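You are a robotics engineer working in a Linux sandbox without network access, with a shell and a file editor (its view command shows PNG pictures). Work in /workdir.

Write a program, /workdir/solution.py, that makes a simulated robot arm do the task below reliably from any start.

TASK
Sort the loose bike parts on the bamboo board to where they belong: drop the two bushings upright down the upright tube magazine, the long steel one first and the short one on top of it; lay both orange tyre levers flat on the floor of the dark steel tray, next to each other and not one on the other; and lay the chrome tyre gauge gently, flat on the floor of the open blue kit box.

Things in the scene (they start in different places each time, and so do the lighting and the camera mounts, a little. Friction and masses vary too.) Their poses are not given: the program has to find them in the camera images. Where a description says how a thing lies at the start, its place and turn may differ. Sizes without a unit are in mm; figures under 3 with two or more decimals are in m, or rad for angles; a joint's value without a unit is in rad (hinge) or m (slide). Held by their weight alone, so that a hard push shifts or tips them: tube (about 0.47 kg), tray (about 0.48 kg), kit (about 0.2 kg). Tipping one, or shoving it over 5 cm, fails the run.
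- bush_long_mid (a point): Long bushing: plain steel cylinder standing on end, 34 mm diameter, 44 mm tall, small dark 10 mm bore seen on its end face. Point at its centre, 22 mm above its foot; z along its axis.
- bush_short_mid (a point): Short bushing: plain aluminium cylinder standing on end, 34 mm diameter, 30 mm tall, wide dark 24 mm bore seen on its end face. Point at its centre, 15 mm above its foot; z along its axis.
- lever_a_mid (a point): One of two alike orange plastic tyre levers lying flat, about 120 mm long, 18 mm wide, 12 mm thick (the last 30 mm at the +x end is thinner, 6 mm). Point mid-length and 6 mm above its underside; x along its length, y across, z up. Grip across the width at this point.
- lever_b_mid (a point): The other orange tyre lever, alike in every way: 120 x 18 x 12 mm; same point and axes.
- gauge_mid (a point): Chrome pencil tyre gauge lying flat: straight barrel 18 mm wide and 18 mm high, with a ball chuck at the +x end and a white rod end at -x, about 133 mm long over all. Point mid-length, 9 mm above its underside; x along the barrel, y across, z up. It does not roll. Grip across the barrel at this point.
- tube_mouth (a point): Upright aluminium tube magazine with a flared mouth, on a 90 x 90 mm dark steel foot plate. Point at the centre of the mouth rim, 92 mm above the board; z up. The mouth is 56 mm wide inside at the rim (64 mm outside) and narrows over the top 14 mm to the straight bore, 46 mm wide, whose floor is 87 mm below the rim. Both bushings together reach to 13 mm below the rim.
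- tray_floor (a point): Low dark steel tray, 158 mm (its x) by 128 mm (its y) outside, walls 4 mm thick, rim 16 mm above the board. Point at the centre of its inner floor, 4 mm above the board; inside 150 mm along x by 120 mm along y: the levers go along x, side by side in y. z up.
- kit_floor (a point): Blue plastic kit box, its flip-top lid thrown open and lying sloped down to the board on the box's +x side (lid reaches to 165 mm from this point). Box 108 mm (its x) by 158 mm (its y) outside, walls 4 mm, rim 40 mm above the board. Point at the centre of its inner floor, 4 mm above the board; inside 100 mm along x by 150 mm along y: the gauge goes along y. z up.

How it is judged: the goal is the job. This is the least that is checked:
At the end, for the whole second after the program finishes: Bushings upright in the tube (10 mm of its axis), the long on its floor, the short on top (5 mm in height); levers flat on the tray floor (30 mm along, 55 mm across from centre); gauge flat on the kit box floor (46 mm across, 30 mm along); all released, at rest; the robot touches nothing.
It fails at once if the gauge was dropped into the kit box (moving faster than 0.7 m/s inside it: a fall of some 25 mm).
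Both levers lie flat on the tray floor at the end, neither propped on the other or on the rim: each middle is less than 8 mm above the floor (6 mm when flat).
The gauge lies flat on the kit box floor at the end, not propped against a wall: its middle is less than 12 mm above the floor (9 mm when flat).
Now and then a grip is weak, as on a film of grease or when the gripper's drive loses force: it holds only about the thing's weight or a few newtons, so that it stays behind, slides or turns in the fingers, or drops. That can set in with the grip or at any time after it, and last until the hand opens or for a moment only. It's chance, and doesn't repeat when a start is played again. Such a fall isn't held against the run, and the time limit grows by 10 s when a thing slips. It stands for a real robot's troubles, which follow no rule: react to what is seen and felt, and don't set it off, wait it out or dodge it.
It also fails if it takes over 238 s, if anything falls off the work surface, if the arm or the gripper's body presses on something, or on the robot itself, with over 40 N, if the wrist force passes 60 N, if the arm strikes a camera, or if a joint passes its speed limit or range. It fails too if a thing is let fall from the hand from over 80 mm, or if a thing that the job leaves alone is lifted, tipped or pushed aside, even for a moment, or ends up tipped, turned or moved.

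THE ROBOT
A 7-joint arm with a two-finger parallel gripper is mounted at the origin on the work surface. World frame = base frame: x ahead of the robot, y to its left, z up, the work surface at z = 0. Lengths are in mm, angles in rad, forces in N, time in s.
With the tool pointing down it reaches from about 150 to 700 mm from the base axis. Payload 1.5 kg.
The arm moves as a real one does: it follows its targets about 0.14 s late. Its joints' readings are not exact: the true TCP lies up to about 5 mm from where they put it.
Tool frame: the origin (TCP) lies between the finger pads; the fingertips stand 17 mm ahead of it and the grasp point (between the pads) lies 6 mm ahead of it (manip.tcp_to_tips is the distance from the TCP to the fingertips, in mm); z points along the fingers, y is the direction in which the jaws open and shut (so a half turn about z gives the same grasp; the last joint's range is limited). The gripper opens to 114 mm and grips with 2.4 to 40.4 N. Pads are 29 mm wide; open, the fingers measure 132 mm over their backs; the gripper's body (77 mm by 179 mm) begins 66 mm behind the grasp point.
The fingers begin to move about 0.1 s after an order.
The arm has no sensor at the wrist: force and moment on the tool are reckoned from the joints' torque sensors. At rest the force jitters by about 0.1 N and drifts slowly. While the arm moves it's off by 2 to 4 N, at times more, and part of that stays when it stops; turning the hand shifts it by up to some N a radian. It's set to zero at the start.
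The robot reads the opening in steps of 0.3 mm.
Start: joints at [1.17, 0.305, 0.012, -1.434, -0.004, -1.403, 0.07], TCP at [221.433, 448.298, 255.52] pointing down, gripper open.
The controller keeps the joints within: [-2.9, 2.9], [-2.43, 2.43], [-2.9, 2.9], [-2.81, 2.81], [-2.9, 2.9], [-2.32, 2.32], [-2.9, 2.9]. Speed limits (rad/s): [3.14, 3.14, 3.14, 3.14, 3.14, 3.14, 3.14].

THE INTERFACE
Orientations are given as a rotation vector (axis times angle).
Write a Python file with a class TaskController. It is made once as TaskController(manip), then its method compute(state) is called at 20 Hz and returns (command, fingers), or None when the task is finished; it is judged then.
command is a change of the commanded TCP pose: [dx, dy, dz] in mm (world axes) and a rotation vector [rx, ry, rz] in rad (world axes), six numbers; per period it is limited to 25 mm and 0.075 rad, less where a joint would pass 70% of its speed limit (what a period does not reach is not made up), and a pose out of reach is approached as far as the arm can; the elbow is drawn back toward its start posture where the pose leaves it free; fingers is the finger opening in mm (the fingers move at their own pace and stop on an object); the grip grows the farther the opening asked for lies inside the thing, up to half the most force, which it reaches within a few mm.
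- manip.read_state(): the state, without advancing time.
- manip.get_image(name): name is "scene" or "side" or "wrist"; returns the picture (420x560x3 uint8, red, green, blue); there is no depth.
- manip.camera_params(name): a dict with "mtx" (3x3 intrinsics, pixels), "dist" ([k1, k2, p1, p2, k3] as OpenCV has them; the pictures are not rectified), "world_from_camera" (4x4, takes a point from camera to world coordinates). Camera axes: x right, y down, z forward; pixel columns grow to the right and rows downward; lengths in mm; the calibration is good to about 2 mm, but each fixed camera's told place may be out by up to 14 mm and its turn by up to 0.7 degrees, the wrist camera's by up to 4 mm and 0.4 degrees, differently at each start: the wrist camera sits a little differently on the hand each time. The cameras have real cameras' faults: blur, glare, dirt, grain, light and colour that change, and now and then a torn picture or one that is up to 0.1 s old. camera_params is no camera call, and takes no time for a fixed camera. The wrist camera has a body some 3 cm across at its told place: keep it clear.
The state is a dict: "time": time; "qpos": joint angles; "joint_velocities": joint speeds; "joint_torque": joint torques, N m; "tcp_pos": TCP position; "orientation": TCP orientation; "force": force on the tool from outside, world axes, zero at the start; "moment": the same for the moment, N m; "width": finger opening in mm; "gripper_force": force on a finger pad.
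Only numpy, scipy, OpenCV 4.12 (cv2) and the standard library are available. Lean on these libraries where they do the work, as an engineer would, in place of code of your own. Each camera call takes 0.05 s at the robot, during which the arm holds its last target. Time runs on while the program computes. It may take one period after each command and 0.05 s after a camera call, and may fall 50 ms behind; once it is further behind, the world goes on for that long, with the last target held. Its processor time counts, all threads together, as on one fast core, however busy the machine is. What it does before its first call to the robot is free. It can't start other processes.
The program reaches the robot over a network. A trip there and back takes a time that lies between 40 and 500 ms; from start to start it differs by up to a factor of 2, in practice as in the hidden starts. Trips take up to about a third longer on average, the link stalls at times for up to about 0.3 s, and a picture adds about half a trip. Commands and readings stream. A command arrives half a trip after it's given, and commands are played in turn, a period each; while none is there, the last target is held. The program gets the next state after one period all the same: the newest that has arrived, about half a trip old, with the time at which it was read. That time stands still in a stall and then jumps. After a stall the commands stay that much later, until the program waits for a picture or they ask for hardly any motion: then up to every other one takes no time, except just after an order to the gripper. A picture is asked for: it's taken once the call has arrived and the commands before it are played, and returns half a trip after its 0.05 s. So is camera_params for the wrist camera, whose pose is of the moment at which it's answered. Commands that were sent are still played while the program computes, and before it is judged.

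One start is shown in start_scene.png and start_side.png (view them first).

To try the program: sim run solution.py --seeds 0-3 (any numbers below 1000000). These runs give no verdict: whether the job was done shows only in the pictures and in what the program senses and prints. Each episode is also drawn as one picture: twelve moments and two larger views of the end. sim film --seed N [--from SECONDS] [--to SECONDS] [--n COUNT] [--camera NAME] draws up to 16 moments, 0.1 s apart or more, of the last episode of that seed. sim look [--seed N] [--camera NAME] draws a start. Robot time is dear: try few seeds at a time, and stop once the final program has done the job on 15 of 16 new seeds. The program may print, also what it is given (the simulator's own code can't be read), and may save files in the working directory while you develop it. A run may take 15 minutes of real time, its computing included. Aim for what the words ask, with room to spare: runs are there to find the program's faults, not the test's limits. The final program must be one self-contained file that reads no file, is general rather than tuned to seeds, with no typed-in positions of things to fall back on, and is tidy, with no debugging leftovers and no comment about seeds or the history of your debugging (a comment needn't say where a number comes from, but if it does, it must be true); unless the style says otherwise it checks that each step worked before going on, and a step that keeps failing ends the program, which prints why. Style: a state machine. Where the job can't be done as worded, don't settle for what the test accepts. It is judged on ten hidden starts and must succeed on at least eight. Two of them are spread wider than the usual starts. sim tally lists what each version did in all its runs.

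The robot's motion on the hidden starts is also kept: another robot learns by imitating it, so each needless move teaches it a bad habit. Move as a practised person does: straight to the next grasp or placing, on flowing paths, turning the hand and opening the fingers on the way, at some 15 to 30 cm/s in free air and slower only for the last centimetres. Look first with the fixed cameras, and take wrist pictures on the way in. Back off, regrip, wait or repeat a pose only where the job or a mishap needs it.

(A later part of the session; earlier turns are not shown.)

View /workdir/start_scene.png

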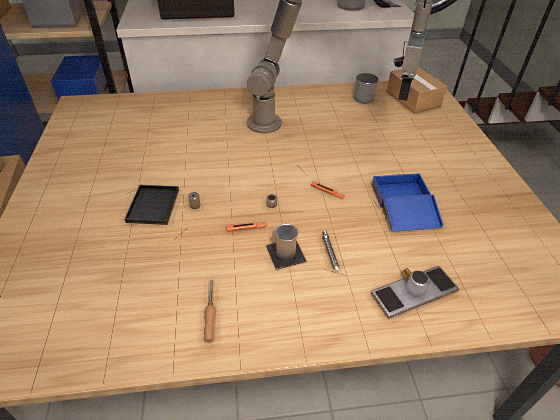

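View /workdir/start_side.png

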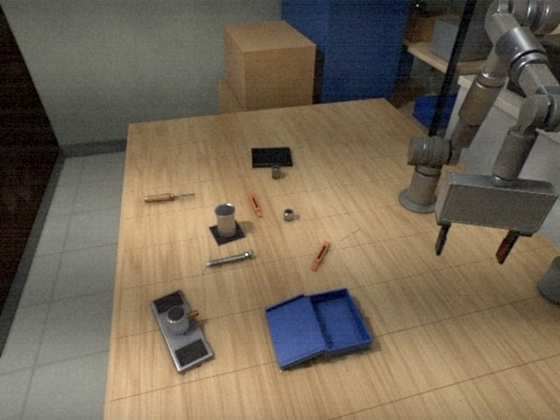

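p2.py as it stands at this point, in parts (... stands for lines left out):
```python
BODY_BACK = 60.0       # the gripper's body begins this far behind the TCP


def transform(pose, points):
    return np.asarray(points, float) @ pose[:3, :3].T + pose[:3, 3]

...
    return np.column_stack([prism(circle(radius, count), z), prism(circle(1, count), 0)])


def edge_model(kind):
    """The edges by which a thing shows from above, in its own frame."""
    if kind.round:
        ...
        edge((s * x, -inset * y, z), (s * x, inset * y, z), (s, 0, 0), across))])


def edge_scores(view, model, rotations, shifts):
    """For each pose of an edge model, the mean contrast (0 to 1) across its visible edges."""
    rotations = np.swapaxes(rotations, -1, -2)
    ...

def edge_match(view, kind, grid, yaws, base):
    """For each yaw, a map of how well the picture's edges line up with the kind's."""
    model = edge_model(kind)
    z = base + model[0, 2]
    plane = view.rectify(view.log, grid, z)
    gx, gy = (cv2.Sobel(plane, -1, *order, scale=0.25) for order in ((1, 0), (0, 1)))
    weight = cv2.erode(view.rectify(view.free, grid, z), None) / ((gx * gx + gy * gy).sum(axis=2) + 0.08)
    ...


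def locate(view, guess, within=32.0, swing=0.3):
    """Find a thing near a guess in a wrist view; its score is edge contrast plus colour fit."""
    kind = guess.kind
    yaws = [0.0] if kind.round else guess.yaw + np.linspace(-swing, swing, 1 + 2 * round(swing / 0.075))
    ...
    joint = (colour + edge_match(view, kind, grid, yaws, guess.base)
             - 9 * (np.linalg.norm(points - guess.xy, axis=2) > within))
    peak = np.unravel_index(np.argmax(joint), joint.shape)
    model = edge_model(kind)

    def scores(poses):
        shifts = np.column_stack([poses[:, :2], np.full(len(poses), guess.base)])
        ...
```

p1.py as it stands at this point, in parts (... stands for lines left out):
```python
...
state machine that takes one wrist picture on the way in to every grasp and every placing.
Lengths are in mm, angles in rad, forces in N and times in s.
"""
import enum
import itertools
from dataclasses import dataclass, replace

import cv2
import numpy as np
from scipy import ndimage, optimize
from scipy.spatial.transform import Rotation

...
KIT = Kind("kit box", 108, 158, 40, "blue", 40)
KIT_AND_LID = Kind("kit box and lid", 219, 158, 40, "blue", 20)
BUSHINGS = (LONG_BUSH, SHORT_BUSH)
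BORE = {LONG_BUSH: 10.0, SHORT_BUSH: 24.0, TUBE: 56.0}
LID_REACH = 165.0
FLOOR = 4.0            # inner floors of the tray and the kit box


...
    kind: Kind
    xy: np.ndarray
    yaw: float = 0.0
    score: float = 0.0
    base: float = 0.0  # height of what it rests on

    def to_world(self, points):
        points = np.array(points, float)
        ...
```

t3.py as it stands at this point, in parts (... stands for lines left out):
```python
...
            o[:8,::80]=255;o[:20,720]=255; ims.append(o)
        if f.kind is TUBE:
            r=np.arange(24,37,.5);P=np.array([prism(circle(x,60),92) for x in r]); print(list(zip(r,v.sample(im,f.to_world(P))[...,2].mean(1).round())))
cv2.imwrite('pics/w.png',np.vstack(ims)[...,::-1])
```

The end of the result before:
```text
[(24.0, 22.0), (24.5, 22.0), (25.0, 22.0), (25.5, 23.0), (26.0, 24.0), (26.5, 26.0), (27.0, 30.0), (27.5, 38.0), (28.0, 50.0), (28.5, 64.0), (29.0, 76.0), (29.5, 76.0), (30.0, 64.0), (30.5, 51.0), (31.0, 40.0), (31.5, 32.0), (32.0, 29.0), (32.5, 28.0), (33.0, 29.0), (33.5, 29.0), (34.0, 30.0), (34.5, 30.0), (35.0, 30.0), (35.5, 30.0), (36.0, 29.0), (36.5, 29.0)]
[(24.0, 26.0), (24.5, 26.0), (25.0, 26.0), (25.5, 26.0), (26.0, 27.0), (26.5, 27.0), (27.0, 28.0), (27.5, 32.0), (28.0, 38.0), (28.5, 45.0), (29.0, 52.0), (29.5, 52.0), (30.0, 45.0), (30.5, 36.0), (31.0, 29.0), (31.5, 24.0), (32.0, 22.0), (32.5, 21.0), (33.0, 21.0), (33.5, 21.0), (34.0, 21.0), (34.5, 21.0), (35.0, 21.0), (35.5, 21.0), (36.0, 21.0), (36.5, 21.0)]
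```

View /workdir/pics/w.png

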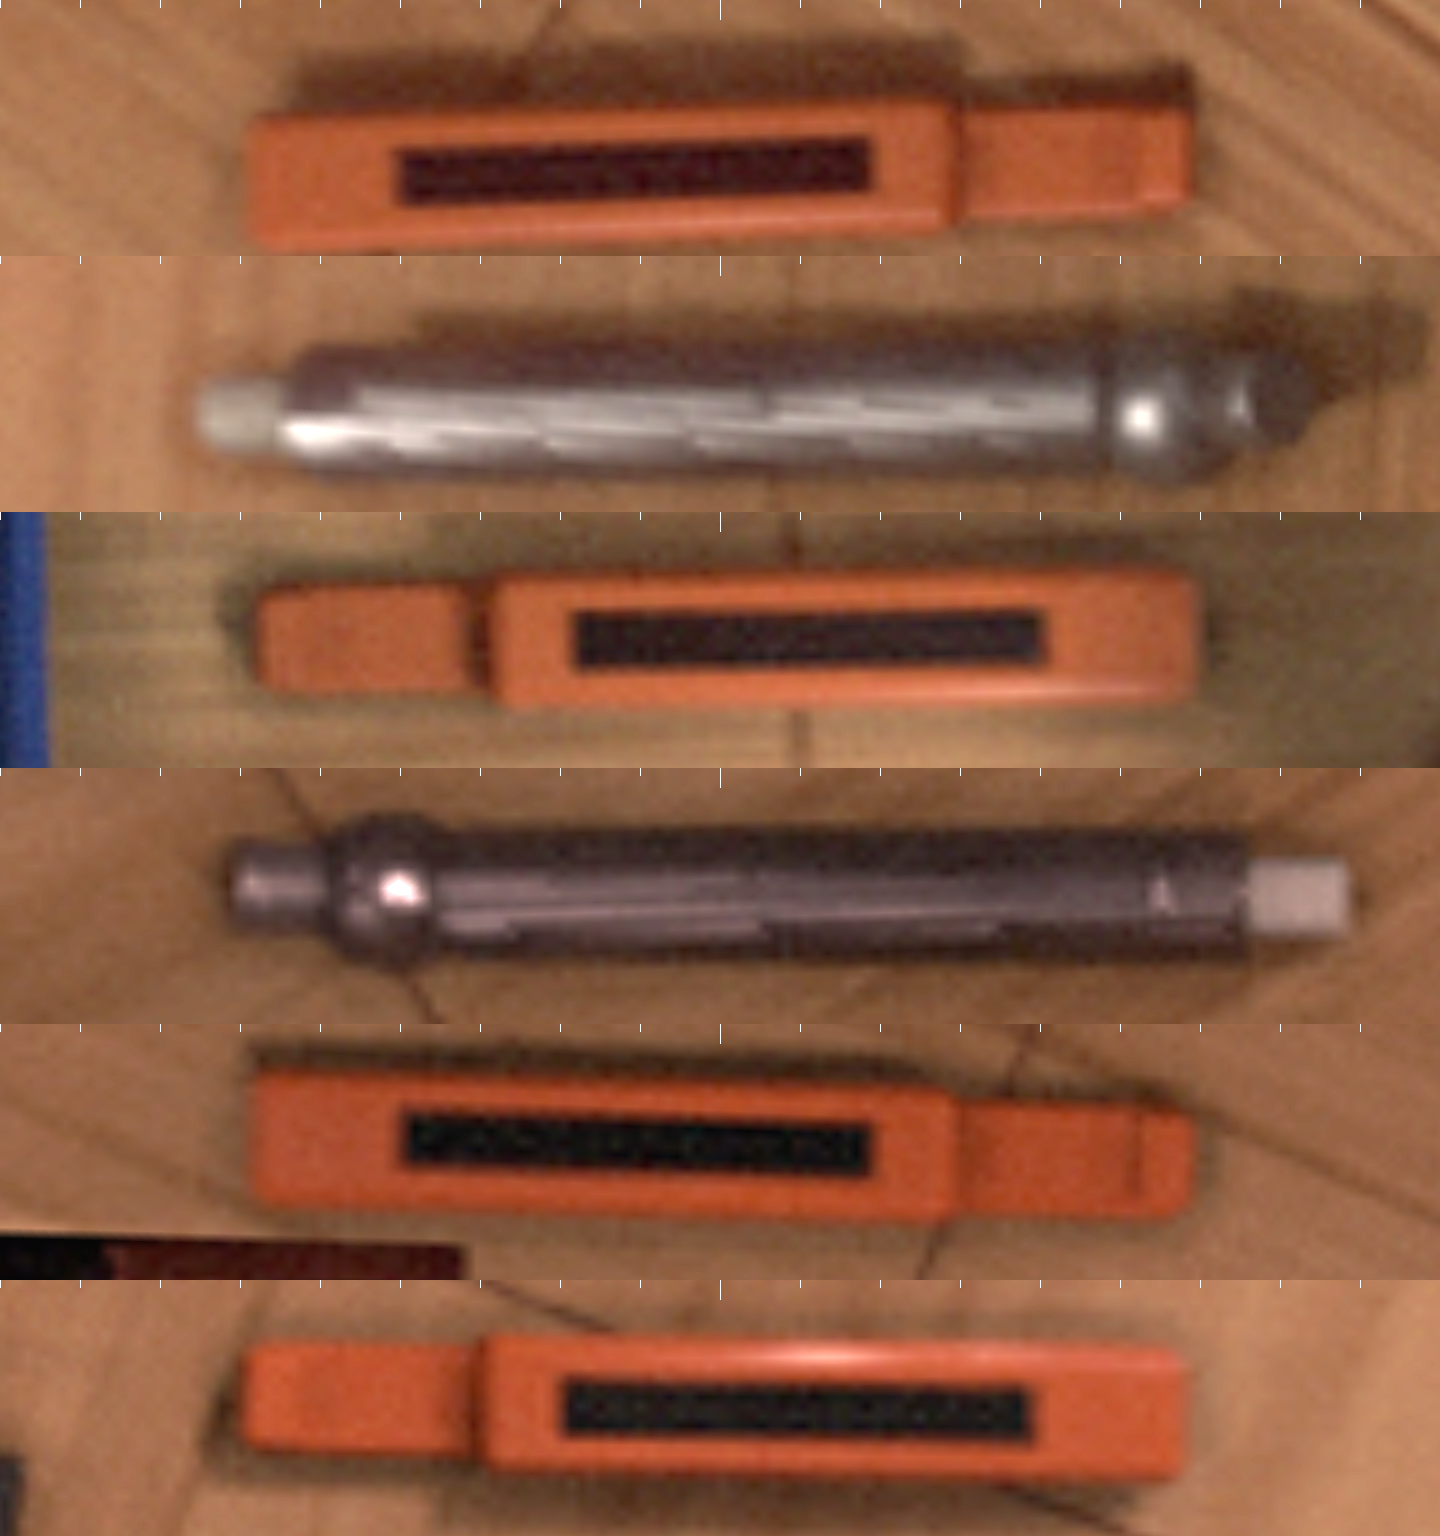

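```bash
cd /workdir; python3 - <<'E'
s=open('p2.py').read()
a=s.index('def edge_model'); b=s.index('def edge_scores')
s=s[:a]+'''def sides(start, end, half_width, z, count):
    """The two long edges of a strip along x."""
    return np.vstack([edge((start, s * half_width, z), (end, s * half_width, z), (0, s, 0), count) for s in (-1, 1)])


def ends(xs, half_width, z, count):
    """Edges across x."""
    return np.vstack([edge((x, -half_width, z), (x, half_width, z), (1, 0, 0), count) for x in xs])


def edge_model(kind):
    """The edges by which a thing shows from above, in its own frame."""
    if kind is TUBE:
        parts = [ring(30.7, kind.height, 48), ring(28, kind.height, 36)]
    elif kind in BUSHINGS:
        parts = [ring(kind.width / 2, kind.height, 48), ring(BORE[kind] / 2, kind.height, 24)]
    elif kind is LEVER:    # body, thin end, dark label
        parts = [sides(-56, 28, 8.5, 9, 16), sides(34, 57, 7, 5, 5), ends((-59, 59), 5, 8, 5),
                 sides(-37, 18, 3.7, 12, 14), ends((-39, 20), 2, 12, 3)]
    elif kind is GAUGE:    # barrel, rod, chuck, ball
        parts = [sides(-55, 40, 8.2, 9, 22), sides(-67, -58, 4.7, 9, 5), sides(62, 68, 5.5, 11, 4),
                 ends((-68.5, -56.5, 70), 3.5, 9, 6), ring(9.5, 9, 16) + (50.5, 0, 0, 0, 0, 0)]
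    else:                  # outer and inner edges of the rim
        parts = []
        for x, y in (np.array([kind.length, kind.width]) / 2 - inset for inset in (0, WALL)):
            parts += [sides(5 - x, x - 5, y, kind.height, 14), ends((-x, x), y - 5, kind.height, 14)]
    return np.vstack(parts)


'''+s[b:]
a=s.index('    model = edge_model(kind)\n\n    def scores(poses)')
s=s[:a]+'''    rough = Thing(kind, points[peak[1:]], yaws[peak[0]], float(colour[peak]), guess.base)
    flips = (0, np.pi) if kind in RODS else (0,)
    return max((fit_edges(view, replace(rough, yaw=rough.yaw + flip)) for flip in flips), key=lambda seen: seen.contrast)


def fit_edges(view, rough):
    """Refine a thing's place on its support by its edges."""
    kind, model = rough.kind, edge_model(rough.kind)

    def scores(moves):
        rotations = Rotation.from_euler("z", rough.yaw + moves[:, 2:]).as_matrix()
        return edge_scores(view, model, rotations, rough.to_world(moves * (1, 1, 0)))

    if kind.round:
        move, contrast = climb(scores, np.zeros(3), (3, 3, 0), (7, 7, 3))
    elif kind in RODS:
        move, contrast = climb(scores, np.zeros(3), (9, 3, 0.06), (11, 5, 5))
    else:
        move, contrast = climb(scores, np.zeros(3), (4.5, 4.5, 0.05), (7, 7, 5))
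    return replace(rough, xy=rough.to_world(move)[:2], yaw=rough.yaw + move[2], contrast=contrast)


def fit_in_hand(view, tool, kind, held):
    """The held part's pose in the tool frame: `held`, unless it has plainly slid or swung."""
    model = edge_model(kind)
    pivot = np.array([0, 0, TIPS - 6])

    def poses(moves):
        swing = Rotation.from_euler("y", moves[:, 2:]).as_matrix()
        slide = np.column_stack([moves[:, 0], np.zeros(len(moves)), moves[:, 1]])
        return swing @ held[:3, :3], swing @ (held[:3, 3] - pivot) + pivot + slide

    def scores(moves):
        rotations, shifts = poses(moves)
        return edge_scores(view, model, tool[:3, :3] @ rotations, transform(tool, shifts))

    near, as_gripped = climb(scores, np.zeros(3), (2, 2, 0), (5, 5, 3))
    move, as_moved = climb(scores, (0, 4, 0), (9, 6, 0.8), (7, 5, 21))
    DBG.append(('inhand',near.round(1),round(as_gripped,2),move.round(2),round(as_moved,2)))
    if as_moved < 1.15 * as_gripped:
        return held
    rotations, shifts = poses(move[None])
    return pose_matrix(rotations[0], shifts[0])
DBG=[]
'''
s=s.replace('''def transform(pose''','''def pose_matrix(rotation, position):
    pose = np.eye(4)
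    pose[:3, :3], pose[:3, 3] = rotation, position
    return pose


def transform(pose''').replace("; its score is edge contrast plus colour fit","")
open('p2.py','w').write(s)
s=open('p1.py').read()
s=s.replace('''    score: float = 0.0
    base: float = 0.0  # height of what it rests on
''','''    score: float = 0.0       # how well its colour fitted when last seen
    base: float = 0.0        # height of what it rests on
    contrast: float = 0.0    # how well its edges fitted; 0 until the wrist camera has seen it
''').replace('''BORE = {LONG_BUSH: 10.0, SHORT_BUSH: 24.0, TUBE: 56.0}
''','''RODS = (LEVER, GAUGE)
BORE = {LONG_BUSH: 10.0, SHORT_BUSH: 24.0}
HOME = {LONG_BUSH: TUBE, SHORT_BUSH: TUBE, LEVER: TRAY, GAUGE: KIT}
''').replace("FLOOR = 4.0            # inner floors of the tray and the kit box","WALL = 4.0             # walls and floors of the tray and the kit box\nTUBE_FLOOR = 5.0")
s=s.replace("import enum\n","import collections\nimport enum\n").replace("from scipy import ndimage, optimize","from scipy import optimize\nfrom scipy.spatial import ConvexHull\nfrom scipy.spatial.distance import cdist")
open('p1.py','w').write(s)
E
cat > p3.py <<'E'


# -------------------------------------------------------------------------------- planning
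# A hand pose is [x, y, z, yaw, pitch, roll]; with no pitch and roll the tool points down.

FREE_SPEED = 280.0
NEAR_SPEED = 150.0
FINAL_SPEED = 50.0
FEELING_SPEED = 12.0
TURN_RATE = 1.25
TWIST_RATE = 1.6       # of the last joint
TWIST_LIMIT = 2.5
HEADROOM = 25.0        # kept between what moves and what it passes over
HOVER = 45.0           # height of the wrist pictures above a part or a rim
TIP_HEIGHT = {LEVER: 1.5, GAUGE: 2.0, LONG_BUSH: 23.0, SHORT_BUSH: 12.0}    # above the part's underside
LEVER_LANE = 23.0      # the levers lie this far to either side of the tray's middle


def hand_rotation(pose):
    return Rotation.from_euler("ZYX", pose[3:] + (0, 0, np.pi))


def hand_matrix(pose):
    return pose_matrix(hand_rotation(pose).as_matrix(), pose[:3])


def bearing(xy):
    return np.arctan2(xy[1], xy[0])


def usable_yaws(yaw, xy):
    """The hand's yaws along a line at xy that the last joint can reach."""
    twist = wrap(yaw - bearing(xy), np.pi)
    return [bearing(xy) + t for t in (twist - np.pi, twist, twist + np.pi) if abs(t) < TWIST_LIMIT]


def turning_cost(start, yaw, xy):
    return abs(yaw - start) + 0.25 * (yaw - bearing(xy)) ** 2


def top_points(thing):
    """Points over a thing's upper edges: what a hand coming from above can hit."""
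    kind = thing.kind
    if kind.round:
        parts = [ring(kind.width / 2, kind.height, 24)]
    else:
        x, y = kind.length / 2, kind.width / 2
        parts = [sides(-x, x, y, kind.height, 17), ends((-x, x), y, kind.height, int(y / 5) + 2)]
    if kind is TUBE:
        parts.append(ring(56, TUBE_FOOT.height, 32))
    if kind is KIT:
        parts += [ends((x,), kind.width / 2, z, 12)
                  for x, z in np.linspace((kind.length / 2 + WALL, 48), (LID_REACH, 12), 9)]
    return thing.to_world(np.vstack(parts)[:, :3])


def clearance(pose, opening, obstacles):
    """Least distance from the obstacle points to the fingers, the gripper's body and the camera."""
    local = (obstacles - pose[:3]) @ hand_rotation(pose).as_matrix()
    span = opening / 2 + FINGER
    boxes = np.array([((-15, -span, -BODY_BACK), (15, span, TIPS)),
                      ((-BODY_HALF[0], -BODY_HALF[1], -250), (*BODY_HALF, -BODY_BACK)),
                      ((0, -45, -200), (105, 5, -120))])
    outside = np.maximum(boxes[:, :1] - local, local - boxes[:, 1:])
    distance = np.linalg.norm(outside.clip(0), axis=2) + outside.max(axis=2).clip(max=0)
    return float(distance.min(initial=100))


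@dataclass
class Grasp:
    pose: np.ndarray
    opening: float
    awkwardness: float     # 0 for a plain grasp with room all round
    clearance: float


def plan_grasp(part, home, obstacles, hand_yaw, keep_yaw=False):
    """The grasp with room for the hand that takes the least turning, there and on to the part's home."""
    kind = part.kind
    obstacles = obstacles[np.linalg.norm(obstacles[:, :2] - part.xy, axis=1) < 160]
    if kind.round:
        yaws = [yaw for yaw in hand_yaw + np.arange(-15, 16) * np.pi / 15 if abs(yaw - bearing(part.xy)) < 2.0]
        shifts = (0,)
    else:
        yaws, shifts = usable_yaws(part.yaw, part.xy), (0, -10, 10, -20, 20)

    def effort(yaw):
        cost = turning_cost(hand_yaw, yaw, part.xy) + 8 * keep_yaw * abs(yaw - hand_yaw)
        if kind in RODS:
            cost += min(turning_cost(yaw, end, home.xy) for end in usable_yaws(lane_yaw(home), home.xy))
        return cost

    efforts = {yaw: effort(yaw) for yaw in yaws}
    options = [(efforts[yaw] + fuss, fuss, yaw, shift, roll, gap)
               for yaw, shift, roll, gap in itertools.product(yaws, shifts, (0, -0.1, 0.1, -0.2, 0.2), (22, 13))
               for fuss in [0.2 * abs(shift) + 35 * abs(roll) + 0.15 * (22 - gap)]]
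    best, best_cost = None, np.inf
    for cost, fuss, yaw, shift, roll, gap in sorted(options):
        if cost >= best_cost:
            break
        opening = kind.width + gap
        tips = part.to_world((shift, 0, TIP_HEIGHT[kind] + abs(roll) * (opening / 2 + FINGER / 2) * (kind in RODS)))
        pose = np.array([*tips, yaw, 0, roll])
        pose[:3] -= hand_rotation(pose).apply((0, 0, TIPS))
        room = clearance(pose, opening, obstacles)
        cramped = 0.12 * max(0, 14 - room) ** 2
        if cost + cramped < best_cost:
            best, best_cost = Grasp(pose, opening, fuss + cramped, room), cost + cramped
    return best


def lane_yaw(home):
    """The direction in which long parts lie in the tray or the kit box."""
    return home.yaw + np.pi / 2 * (home.kind is KIT)


def plan_travel(start, goal, obstacles, radius, hang):
    """Waypoints (pose, speed) of the taut path over the obstacles to the goal, raised if it must be.

    The fingers and their load take up `radius` around the tool axis and reach `hang` below the TCP.
    """
    share = np.linspace(0, 1, 41)
    line = start + share[:, None] * (goal - start)
    line[1:-1, :2] *= np.maximum(1, 260 / np.linalg.norm(line[1:-1, :2], axis=1))[:, None]
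    distance = cdist(line[:, :2], obstacles[:, :2])
    below_load = np.where(distance < radius + 20, obstacles[:, 2], 0).max(axis=1)
    below_body = np.where(distance < np.hypot(*BODY_HALF) + 20, obstacles[:, 2], 0).max(axis=1)
    need = np.maximum(np.maximum(below_load + hang, below_body + BODY_BACK) + HEADROOM, line[:, 2])
    hull = ConvexHull(np.vstack([np.column_stack([share, need]), (0, -1), (1, -1)]))
    corners = np.sort(hull.vertices)[:-2]
    line[:, 2] = np.interp(share, share[corners], need[corners])
    lift = start + (0, 0, min(8, line[0, 2] - start[2]), 0, 0, 0)
    return [(lift, 2 * FINAL_SPEED), (line[0], 1.3 * NEAR_SPEED)] + [(pose, FREE_SPEED) for pose in line[1:]]


def plan_descent(start, goal, lined_up, speed=FINAL_SPEED, slow=10.0):
    """Waypoints down to the goal: over it from `lined_up` above, and at `speed` for the last `slow`."""
    def above(height):
        return goal + (0, 0, np.clip(start[2] - goal[2], 0, height), 0, 0, 0)

    return [(above(max(lined_up, slow)), NEAR_SPEED), (above(slow), NEAR_SPEED), (goal, speed)]


# ------------------------------------------------------------------------------------- arm

PERIOD = 0.05
SMOOTHING = np.hanning(10)[1:-1] / np.hanning(10).sum()


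class Arm:
    """The commanded pose and opening.  Motions are generators of one command per period."""

    def __init__(self, manip):
        self.manip = manip
        self.state = manip.read_state()
        self.fingers = self.state["width"]
        self.pose = self.measured()

    def measured(self):
        position = self.state["tcp_pos"]
        upright = Rotation.from_rotvec(self.state["orientation"]) * Rotation.from_euler("x", np.pi)
        yaw, pitch, roll = upright.as_euler("ZYX")
        return np.array([*position, bearing(position) + wrap(yaw - bearing(position)), pitch, roll])

    def command(self, pose):
        spin = (hand_rotation(pose) * hand_rotation(self.pose).inv()).as_rotvec()
        change = np.concatenate([pose[:3] - self.pose[:3], spin])
        self.pose = pose
        return change, self.fingers

    def hold(self, seconds, until=lambda: False):
        """Stay put; tells whether `until` came true in the time."""
        for _ in range(round(seconds / PERIOD)):
            if until():
                return True
            yield self.command(self.pose)
        return until()

    def follow(self, waypoints, brake=lambda: False, halt=lambda: False):
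        """Flow through the waypoints; tells whether the last was reached.

        `brake` ends the motion smoothly, `halt` ends it at once.
        """
        poses, times = [self.pose], [0.0]
        for pose, speed in waypoints:
            change = pose - poses[-1]
            twist = change[3] - (bearing(pose) - bearing(poses[-1]))
            times.append(times[-1] + max(np.linalg.norm(change[:3]) / speed, np.linalg.norm(change[3:]) / TURN_RATE,
                                         abs(twist) / TWIST_RATE, 1e-6))
            poses.append(pose)
        ticks = PERIOD * np.arange(1, np.ceil(times[-1] / PERIOD) + len(SMOOTHING))
        targets = collections.deque(np.column_stack([np.interp(ticks, times, axis) for axis in np.transpose(poses)]))
        recent = collections.deque([self.pose] * len(SMOOTHING), len(SMOOTHING))
        braking = False
        while targets:
            if halt():
                return False
            if not braking and brake():
                braking, targets = True, collections.deque([recent[-1]] * (len(SMOOTHING) - 1))
            recent.append(targets.popleft())
            yield self.command(SMOOTHING @ np.array(recent))
        return not braking

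    def picture(self):
        """A wrist picture and the tool pose at which it was taken."""
        image = self.manip.get_image("wrist")
        self.state = self.manip.read_state()
        return image, hand_matrix(self.measured())

    def resync(self):
        """Once at rest, take up any plain difference between the commanded pose and the read one."""
        self.state = self.manip.read_state()
        error = self.measured() - self.pose
        if np.linalg.norm(error[:3]) > 2.0 or np.linalg.norm(error[3:]) > 0.02:
            self.pose = self.measured()


# --------------------------------------------------------------------------- state machine

MAX_TRIES = 5          # per part
BUMP = 12.0            # change of the upward force that means contact
SEEN_COLOUR = 0.2
SEEN_CONTRAST = 0.25


class Step(enum.Enum):
    SURVEY = enum.auto()
    CHOOSE = enum.auto()
    APPROACH = enum.auto()
    GRASP = enum.auto()
    CARRY = enum.auto()
    PLACE = enum.auto()
    RELEASE = enum.auto()
    FIND = enum.auto()
    WITHDRAW = enum.auto()
    DONE = enum.auto()


class GiveUp(Exception):
    """A step keeps failing."""


class TaskController:
    """Each step is a generator that yields commands and returns the next step."""

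    def __init__(self, manip):
        self.manip = manip
        self.arm = Arm(manip)
        self.fixed_cameras = {}    # name: parameters, made to agree with each other
        self.wrist_camera = None
        self.mount = None          # the wrist camera's told pose in the tool frame
        self.mount_shifts = []     # measurements of how far it is from there
        self.homes = {}            # kind: container
        self.loose = []
        self.delivered = []
        self.clutter = None        # points on things that are no part of the job
        self.part = None           # the one being dealt with
        self.held = None           # its pose in the tool frame
        self.disturbed = False     # it has been dropped, so its height is uncertain
        self.tries = collections.Counter()
        self.commands = self.run()

    def compute(self, state):
        self.arm.state = state
        return next(self.commands, None)

    def run(self):
        handlers = {Step.SURVEY: self.survey, Step.CHOOSE: self.choose, Step.APPROACH: self.approach,
                    Step.GRASP: self.grasp, Step.CARRY: self.carry, Step.PLACE: self.place,
                    Step.RELEASE: self.release, Step.FIND: self.find, Step.WITHDRAW: self.withdraw}
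        step = Step.SURVEY
        try:
            while step is not Step.DONE:
                step = yield from handlers[step]()
            self.say("all parts are sorted")
        except GiveUp as reason:
            self.say(f"giving up in step {step.name}: {reason}")

    # Steps

    def survey(self):
        self.wrist_camera = self.manip.camera_params("wrist")
        self.mount = np.linalg.inv(hand_matrix(self.arm.measured())) @ self.wrist_camera["world_from_camera"]
        self.measure_mount(self.arm.picture()[0])
        for _ in range(3):
            told = {name: self.manip.camera_params(name) for name in ("scene", "side")}
            views = [board_view(self.manip.get_image(name), params) for name, params in told.items()]
            things = survey(views)
            missing = [thing.kind.name for thing in things if thing.score < SEEN_COLOUR]
            if not missing:
                self.fixed_cameras = {name: {**told[name], "world_from_camera": view.pose}
                                      for name, view in zip(told, views)}
                self.homes = {thing.kind: thing for thing in things if thing.kind not in HOME}
                self.loose = [thing for thing in things if thing.kind in HOME]
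                self.clutter = find_clutter(views)
                return Step.CHOOSE
            yield from self.arm.hold(0.2)
        raise GiveUp("the fixed cameras do not show the " + ", ".join(missing))

    def choose(self):
        """Take the first part of the shortest round in which no part is in the way of an earlier one."""
        yield from ()
        if not self.loose:
            return Step.WITHDRAW
        fixed = np.vstack([top_points(home) for home in self.homes.values()])

        def awkwardness(part, *others):
            obstacles = np.vstack([fixed, *map(top_points, others)])
            return plan_grasp(part, self.home_of(part), obstacles, bearing(part.xy)).awkwardness

        hindrance = {(part, other): awkwardness(part, other) - awkwardness(part)
                     for part, other in itertools.permutations(self.loose, 2)
                     if np.linalg.norm(part.xy - other.xy) < 120}

        def cost(order):
            total, at = 0.0, self.arm.pose[:2]
            for index, part in enumerate(order):
                later = order[index + 1:]
                if part.kind is SHORT_BUSH and any(other.kind is LONG_BUSH for other in later):
                    return np.inf
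                total += np.linalg.norm(part.xy - at) + 60 * sum(hindrance.get((part, other), 0) for other in later)
                at = self.home_of(part).xy
            return total

        self.part = min(itertools.permutations(self.loose), key=cost)[0]
        self.disturbed = False
        return Step.APPROACH

    def approach(self):
        """Go to just above the part and measure it with the wrist camera."""
        part = self.part
        self.tries[part] += 1
        if self.tries[part] > MAX_TRIES:
            raise GiveUp(f"the {part.kind.name} is not in its place after {MAX_TRIES} tries")
        grasp = plan_grasp(part, self.home_of(part), self.obstacles(), self.arm.pose[3])
        hover = np.array([*part.xy, part.base + part.kind.height + HOVER + TIPS, grasp.pose[3], 0, 0])
        yield from self.reach(hover, part.kind.width + 26)
        for _ in range(2):
            view = yield from self.look(0.2)
            seen = locate(self.without_others(view), part)
            if part.kind in BUSHINGS and self.swap_bushings(view, seen):
                return Step.CHOOSE
            if is_seen(seen):
                self.update(part, seen)
                return Step.GRASP
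        self.say(f"the {part.kind.name} is not where it was expected")
        return Step.FIND

    def grasp(self):
        arm, part = self.arm, self.part
        grasp = plan_grasp(part, self.home_of(part), self.obstacles(), arm.pose[3], keep_yaw=True)
        DBG.append(('grasp',grasp))
        if grasp.clearance < 0:
            raise GiveUp(f"there is no room for the hand at the {part.kind.name}")
        arm.resync()
        arm.fingers = grasp.opening
        speed = FEELING_SPEED if part.base > WALL else FINAL_SPEED
        yield from self.lower(plan_descent(arm.pose, grasp.pose, part.kind.height - TIP_HEIGHT[part.kind] + 18, speed))
        arm.fingers = 0.0
        yield from arm.hold(1.5, lambda: self.is_empty() or (self.is_holding() and arm.state["gripper_force"] > 8))
        if not self.is_holding():
            self.say(f"missed the {part.kind.name}")
            yield from self.open_hand(grasp.opening)
            return Step.FIND
        self.held = pose_in_hand(part, arm.measured())
        return Step.CARRY

    def carry(self):
        """Bring the part to just above its home, and measure the home and the part in the hand."""
        arm, part, home = self.arm, self.part, self.home_of(self.part)
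        hang = TIPS + TIP_HEIGHT[part.kind]
        hover = self.placing_pose()
        hover[2] = home.kind.height + hang + (HEADROOM if home.kind is TUBE else HOVER)
        yield from arm.follow(plan_travel(arm.pose, hover, self.obstacles(), part.kind.length / 2 + 15, hang),
                              brake=self.has_dropped)
        for _ in range(3):
            if self.has_dropped():
                self.say(f"the {part.kind.name} slipped out of the fingers")
                return Step.FIND
            view = yield from self.look(0.25)
            tool = hand_matrix(arm.measured())
            self.held = fit_in_hand(view, tool, part.kind, self.held)
            view.hide([transform(tool @ self.held, solid) for solid in Thing(part.kind, np.zeros(2)).solids()], 4)
            seen = locate(self.without_others(view), home)
            if is_seen(seen) and not self.has_dropped():
                self.update(home, seen)
                return Step.PLACE
        raise GiveUp(f"the wrist camera does not show the {home.kind.name}")

    def place(self):
        arm, home = self.arm, self.home_of(self.part)
        arm.resync()
        lined_up = TIP_HEIGHT[self.part.kind] + 10 if home.kind is TUBE else home.kind.height + 14
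        arrived = yield from self.lower(plan_descent(arm.pose, self.placing_pose(keep_yaw=True), lined_up))
        if not arrived:
            self.say(f"the {self.part.kind.name} touched down early")
        return Step.RELEASE

    def release(self):
        """Let go, and check in a picture from the same spot that the part is in its place."""
        arm, part, home = self.arm, self.part, self.home_of(self.part)
        pose = hand_matrix(arm.pose) @ self.held
        part.xy, part.yaw = pose[:2, 3], bearing(pose[:, 0])
        part.base = resting_height(part.kind)
        arm.fingers = part.kind.width + (26 if home.kind is TUBE else 14)
        view = yield from self.look(0.5 if home.kind is TUBE else 0.3)
        seen = locate(self.without_others(view), part, 10, 0.15)
        DBG.append(('verify',home.to_local(seen.xy).round(1),round(wrap(seen.yaw-lane_yaw(home),np.pi),2)))
        self.update(part, seen)
        return self.deliver()

    def find(self):
        """Look for a part that got away: from here, then from above where it was last."""
        arm, part = self.arm, self.part
        arm.fingers = part.kind.width + 26
        for height in (None, 170):
            if height:
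                yield from self.reach(np.array([*part.xy, height, arm.pose[3], 0, 0]), arm.fingers)
            view = yield from self.look(0.3)
            seen = locate(self.without_others(view), part, 150, np.pi / 2)
            if is_seen(seen):
                self.update(part, seen)
                return Step.APPROACH
        raise GiveUp(f"the {part.kind.name} cannot be found")

    def withdraw(self):
        yield from self.arm.follow([(self.arm.pose + (0, 0, 55, 0, 0, 0), NEAR_SPEED)])
        return Step.DONE

    # Moves that the steps share

    def reach(self, goal, opening):
        """Travel with an empty hand, setting the fingers once they have risen clear."""
        arm = self.arm
        waypoints = plan_travel(arm.pose, goal, np.vstack([self.obstacles(), top_points(self.part)]),
                                opening / 2 + FINGER + 5, TIPS)
        clear = waypoints[1][0][2] - HEADROOM
        for change, _ in arm.follow(waypoints):
            if arm.pose[2] >= clear:
                arm.fingers = opening
            yield change, arm.fingers

    def lower(self, waypoints):
        """Descend, giving way if something is in the way; tells whether the way was free."""
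        arm = self.arm
        unloaded = arm.state["force"][2]

        def bumped():
            return arm.state["force"][2] - unloaded > BUMP

        if (yield from arm.follow(waypoints, halt=bumped)):
            return True
        yield arm.command(arm.pose + (0, 0, np.clip(arm.state["tcp_pos"][2] + 1 - arm.pose[2], 0, 20), 0, 0, 0))
        yield from arm.hold(0.3)
        return False

    def open_hand(self, opening):
        self.arm.fingers = opening
        yield from self.arm.hold(1.5, lambda: self.arm.state["width"] > opening - 3)

    def look(self, settle):
        yield from self.arm.hold(settle)
        image, tool = self.arm.picture()
        if len(self.mount_shifts) < 3 and abs(self.arm.state["width"] - self.arm.fingers) < 0.5:
            self.measure_mount(image)
        mount = self.mount.copy()
        if self.mount_shifts:
            mount[:3, 3] += np.median(self.mount_shifts, axis=0)
        return wrist_view(image, self.wrist_camera, tool, mount, self.arm.state["width"])

    # Bookkeeping

    def say(self, text):
        print(f"[{self.arm.state['time']:5.1f} s] {text}")

    def home_of(self, part):
        return self.homes[HOME[part.kind]]

    def others(self):
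        return [thing for thing in self.loose + self.delivered if thing is not self.part]

    def obstacles(self):
        return np.vstack([self.clutter, *map(top_points, [*self.homes.values(), *self.others()])])

    def without_others(self, view):
        view.hide([solid for thing in self.others() if thing in self.loose or thing.kind in RODS
                   for solid in thing.solids()], 0)
        return view

    def measure_mount(self, image):
        shift, contrast = calibrate_mount(View(image, self.wrist_camera, self.mount), self.arm.state["width"])
        DBG.append(('mount',shift,round(contrast,2)))
        if contrast > 0.3:
            self.mount_shifts.append(shift)

    def update(self, thing, seen):
        """Take over a wrist measurement; it also tells how far out the survey is near that place."""
        if not thing.contrast:
            error = seen.xy - thing.xy
            for other in [*self.homes.values(), *self.loose]:
                if other is not thing and not other.contrast:
                    other.xy = other.xy + 0.7 * np.exp(-np.linalg.norm(other.xy - thing.xy) / 700) * error
        thing.xy, thing.yaw, thing.base, thing.contrast = seen.xy, seen.yaw, seen.base, seen.contrast

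    def swap_bushings(self, view, seen):
        """Put right a mix-up of the two bushings that shows from close by; tells if there was one."""
        twin = next((thing for thing in self.loose if thing.kind in BUSHINGS and thing is not self.part), None)
        if twin is None or self.part.contrast:
            return False
        as_twin = locate(view, replace(seen, kind=twin.kind), 12)
        if not is_seen(as_twin) or as_twin.contrast < 1.15 * seen.contrast:
            return False
        self.part.kind, twin.kind = twin.kind, self.part.kind
        self.update(self.part, as_twin)
        self.say("the bushings were mixed up")
        return True

    def is_empty(self):
        return self.arm.state["width"] < self.part.kind.width - 7

    def is_holding(self):
        return abs(self.arm.state["width"] - self.part.kind.width) < 3.5

    def has_dropped(self):
        """Tell whether the part is gone from the hand; until then keep track of where it is."""
        if not self.is_empty():
            self.part.xy = self.arm.state["tcp_pos"][:2].copy()
        return self.is_empty()

    def placing_pose(self, keep_yaw=False):
        """The hand pose at which to let go of the held part."""
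        kind, home, hand_yaw = self.part.kind, self.home_of(self.part), self.arm.pose[3]
        if kind in BUSHINGS:
            yaw = hand_yaw if keep_yaw else bearing(home.xy) + np.clip(hand_yaw - bearing(home.xy), -1.5, 1.5)
            spot = home.to_world((0, 0, 0))
        else:
            yaw = min(usable_yaws(lane_yaw(home), home.xy), key=lambda end: turning_cost(hand_yaw, end, home.xy))
            if keep_yaw:
                yaw = hand_yaw + wrap(yaw - hand_yaw, np.pi)
            spot = home.to_world((0, self.lever_lane() if kind is LEVER else 0, WALL + 1.5))
        up = self.held[:3, 2]
        pose = np.array([*spot, yaw, np.clip(-np.arctan2(up[0], -up[2]), -0.55, 0.55), 0])
        rotation = hand_rotation(pose)
        pose[:3] -= rotation.apply(self.held[:3, 3])
        lowest_tip = rotation.apply([(-15, 0, TIPS), (15, 0, TIPS)])[:, 2].min()
        pose[2] = max(pose[2], (TUBE.height + 3 if kind in BUSHINGS else WALL + 2) - lowest_tip)
        return pose

    def lever_lane(self):
        """The side of the tray that is free; the first lever goes to the side farther from the middle."""
        tray = self.homes[TRAY]
        taken = [tray.to_local(thing.xy)[1] for thing in self.delivered if thing.kind is LEVER]
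        return np.copysign(LEVER_LANE, -taken[0] if taken else 1)

    def deliver(self):
        self.loose.remove(self.part)
        self.delivered.append(self.part)
        self.say(f"the {self.part.kind.name} is in the {HOME[self.part.kind].name}")
        return Step.CHOOSE


def is_seen(thing):
    return thing.contrast > SEEN_CONTRAST and thing.score > SEEN_COLOUR


def resting_height(kind):
    """Height of a part's underside once it is in its place."""
    return {LONG_BUSH: TUBE_FLOOR, SHORT_BUSH: TUBE_FLOOR + LONG_BUSH.height}.get(kind, WALL)


def pose_in_hand(part, hand):
    """A gripped part's pose in the tool frame; the jaws have centred and squared it."""
    position = transform(np.linalg.inv(hand_matrix(hand)), part.to_world((0, 0, 0))) * (1, 0, 1)
    reverse = part.kind in RODS and abs(wrap(part.yaw - hand[3])) > np.pi / 2
    return pose_matrix(np.diag((-1.0, 1, -1) if reverse else (1.0, -1, -1)), position)
E
cat >> p1.py <<'E'


def find_clutter(views):
    """Points on whatever both views show on the board that the survey has not accounted for."""
    strange = [view.rectify(np.maximum(view.maps["steel"], view.maps["orange"]) * cv2.erode(view.free, None, iterations=3),
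                            COARSE_GRID, 10) for view in views]
    solid = cv2.morphologyEx((np.min(strange, axis=0) > 0.6).astype(np.uint8), cv2.MORPH_OPEN, np.ones((2, 2), np.uint8))
    _, labels, stats, _ = cv2.connectedComponentsWithStats(solid)
    return prism(COARSE_GRID.points()[(solid > 0) & (stats[labels, cv2.CC_STAT_AREA] > 60)], 25)
E
cat > dbg_tail.py <<'E'

import pickle,time
np.set_printoptions(legacy='1.25',precision=2,suppress=True,linewidth=250)
_Base=TaskController; _locate=locate; _wv=wrist_view; REC={'log':[],'pics':[],'txt':[]}
def wrist_view(image,params,tool,mount,width):
    REC['pics'].append(dict(image=image,params=params,tool=tool,mount=mount,width=width,found=[],t=REC['log'][-1][0]['time'])); return _wv(image,params,tool,mount,width)
def locate(view,guess,*a,**k):
    f=_locate(view,guess,*a,**k)
    REC['pics'][-1]['found'].append((f.kind.name,guess.xy.copy(),guess.yaw,guess.base,view.project(f.to_world(edge_model(f.kind)[:,:3])),f.score,f.contrast))
    DBG.append((f.kind.name,(f.xy-guess.xy).round(1),round(wrap(f.yaw-guess.yaw,np.pi),2),'col %.2f con %.2f'%(f.score,f.contrast))); return f
_rs=Arm.resync
def _resync(s):
    s.state=s.manip.read_state(); DBG.append(('sync',(s.measured()-s.pose)[:3])); _rs(s)
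Arm.resync=_resync
class TaskController(_Base):
    def say(s,t): super().say(t); DBG.append('** '+t)
    def compute(s,st):
        REC['log'].append((st,s.arm.pose.copy(),s.arm.fingers))
        r=None
        try: r=super().compute(st)
        finally:
            if DBG: REC['txt'].append('%.1f '%st['time']+' '.join(map(str,DBG)).replace('array','')); DBG.clear()
            if r is None:
                REC['end']={n:s.manip.get_image(n) for n in('scene','side','wrist')}; REC['cams']=s.fixed_cameras
                REC['homes']=[(h.kind.name,h.xy,h.yaw) for h in s.homes.values()]
                pickle.dump(REC,open('/workdir/data/r_SEED.pkl','wb'))
        return r
E
cat > go.sh <<'E'
#!/bin/bash
# usage: go.sh seeds... ; runs the program with a recording wrapper
for s in "$@"; do ( cat p1.py p2.py p3.py dbg_tail.py $EXTRA | sed "s/r_SEED/r_$s/" > dev_$s.py; sim run dev_$s.py --seeds $s > data/out_$s.txt 2>&1; rm dev_$s.py ) ; done
for s in "$@"; do cat data/out_$s.txt; done
E
cat > show.py <<'E'
import pickle,sys,cv2,numpy as np
R=pickle.load(open(f'data/r_{sys.argv[1]}.pkl','rb')); print('\n'.join(R['txt'])); ims=[]
full=len(sys.argv)>2
for p in R['pics']:
    if full and not float(sys.argv[2])<=p['t']<=float(sys.argv[3]): continue
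    im=p['image'];k=1 if full else 1.3
    o=cv2.resize((255*np.clip(im/np.percentile(im,99.5),0,1)**.7).astype(np.uint8),None,fx=k,fy=k,interpolation=cv2.INTER_CUBIC)
    for f in p['found'][:1] if not full else p['found']:
        for u in f[4]: cv2.circle(o,tuple(((u+.5)*k-.5).round().astype(int)),int(full),(0,255,0),-1)
    if not full:o=o[90:430,200:600].copy()
    cv2.putText(o,'%.1f'%p['t'],(5,15),0,.5,(255,255,0));ims.append(o)
n=3 if full else 4
while len(ims)%n: ims.append(0*ims[0])
cv2.imwrite('pics/w.png',np.vstack([np.hstack(ims[i:i+n]) for i in range(0,len(ims),n)])[...,::-1])
E
chmod +x go.sh; ./go.sh 0; python3 show.py 0
```

View /workdir/pics/w.png

```text
seed 0: ran (48.2 s, 1.96 s of it while the program computed)
  peaks (forces smoothed over 0.04 s; joint_speed as a share of its limit): {'wrist_N': 30.35, 'joint_speed': 0.37}
  printed:
    [  9.7 s] the long bushing touched down early
    [ 10.5 s] the long bushing is in the tube
    [ 18.3 s] the tyre lever is in the tray
    [ 25.9 s] the tyre lever is in the tray
    [ 35.5 s] the tyre gauge is in the kit box
    [ 44.3 s] the short bushing touched down early
    [ 45.1 s] the short bushing is in the tube
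    [ 45.9 s] all parts are sorted
seed 0 drawn, picture: /workdir/pics/film_27_0.png
1 run
0.0 ('mount', ([ 2.75, -1.5 ,  1.5 ]), 0.49)
4.2 ('mount', ([ 2.75, -1.5 ,  1.5 ]), 0.44) ('long bushing', ([ 11.4, -13.4]), 0.0, 'col 0.94 con 0.56') ('short bushing', ([ 0.2, -5.6]), 0.0, 'col 0.98 con 0.38') ('grasp', Grasp(pose=([363.54, 247.26,  40.  ,   1.12,   0.  ,   0.  ]), opening=56, awkwardness=0.0, clearance=95.5506148833509)) ('sync', ([ 2.32, -0.94,  1.18]))
8.1 ('inhand', ([-0.4,  2.9,  0. ]), 0.68, ([0.  , 4.  , 0.07]), 0.73) ('tube', ([ 3.9, 23.9]), 0.0, 'col 0.65 con 0.31') ('sync', ([ 0.35, -1.35, -0.53]))
9.7 ** the long bushing touched down early
10.2 ('mount', ([ 3.12, -1.5 ,  0.75]), 0.38) ('long bushing', ([ 1.8, 13.2]), -1.12, 'col 0.29 con 0.19') ('verify', ([ 1.8, 13.3]), 0.0) ** the long bushing is in the tube
12.5 ('tyre lever', ([ -0.5, -15.5]), -0.02, 'col 0.51 con 0.52') ('grasp', Grasp(pose=([545.32, 292.41,  18.5 ,  -0.19,   0.  ,   0.  ]), opening=40, awkwardness=0.0, clearance=75.71699153864151)) ('sync', ([ 1.04, -1.09,  0.41]))
16.3 ('inhand', ([-0.5,  2.2,  0. ]), 0.68, ([-0.38,  2.12,  0.  ]), 0.68) ('tray', ([ 5.6, -7.4]), -0.01, 'col 0.63 con 0.51') ('sync', ([ 0.48, -0.37, -0.48]))
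18.0 ('tyre lever', ([ 2.1, -0.7]), -0.0, 'col 0.41 con 0.69') ('verify', ([ 2. , 22.1]), -0.0) ** the tyre lever is in the tray
20.1 ('tyre lever', ([-2.7, -0.4]), 0.06, 'col 0.55 con 0.55') ('grasp', Grasp(pose=([654.39, -93.48,  18.5 ,   0.06,   0.  ,   0.  ]), opening=40, awkwardness=0.0, clearance=67.01397386849757)) ('sync', ([ 1.  ,  0.82, -0.81]))
23.9 ('inhand', ([0.8, 2.9, 0. ]), 0.65, ([ 0.  ,  4.38, -0.04]), 0.66) ('tray', ([ 0.2, -0.4]), -0.0, 'col 0.55 con 0.48') ('sync', ([ 0.8 , -1.42, -0.67]))
25.6 ('tyre lever', ([ 2.3, -0.3]), -0.0, 'col 0.43 con 0.69') ('verify', ([  2.2, -23.6]), -0.0) ** the tyre lever is in the tray
28.0 ('tyre gauge', ([-0.2, -0. ]), -0.0, 'col 0.81 con 0.46') ('grasp', Grasp(pose=([571.05,  80.88,  19.  ,  -1.31,   0.  ,   0.  ]), opening=40, awkwardness=0.0, clearance=27.376934002948275)) ('sync', ([ 0.67, -0.97, -0.76]))
33.1 ('inhand', ([-0.5,  0.8,  0. ]), 0.61, ([0.  , 5.12, 0.08]), 0.6) ('kit box', ([ 8.8, -0. ]), -0.0, 'col 0.33 con 0.47') ('sync', ([ 1.34, -0.53, -0.52]))
35.2 ('tyre gauge', ([ 2.2, -1.7]), -0.02, 'col 0.34 con 0.52') ('verify', ([ 2.6, -1. ]), -0.02) ** the tyre gauge is in the kit box
37.2 ('short bushing', ([0.2, 0.5]), 0.0, 'col 0.94 con 0.62') ('grasp', Grasp(pose=([ 403.51, -254.65,   29.  ,   -1.83,    0.  ,    0.  ]), opening=56, awkwardness=0.0, clearance=38.66960772958154)) ('sync', ([ 0.92, -1.5 , -0.65]))
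43.1 ('inhand', ([-0.8,  2.9,  0. ]), 0.68, ([-1.5 ,  5.5 ,  0.06]), 0.74) ('tube', ([  3.4, -30.4]), 0.0, 'col 0.59 con 0.55') ('sync', ([ 0.95, -2.5 , -0.22]))
44.3 ** the short bushing touched down early
44.8 ('short bushing', ([ 8.9, -7.9]), 0.76, 'col 0.00 con 0.42') ('verify', ([ 8.7, -6.3]), 0.0) ** the short bushing is in the tube
45.9 ** all parts are sorted
```

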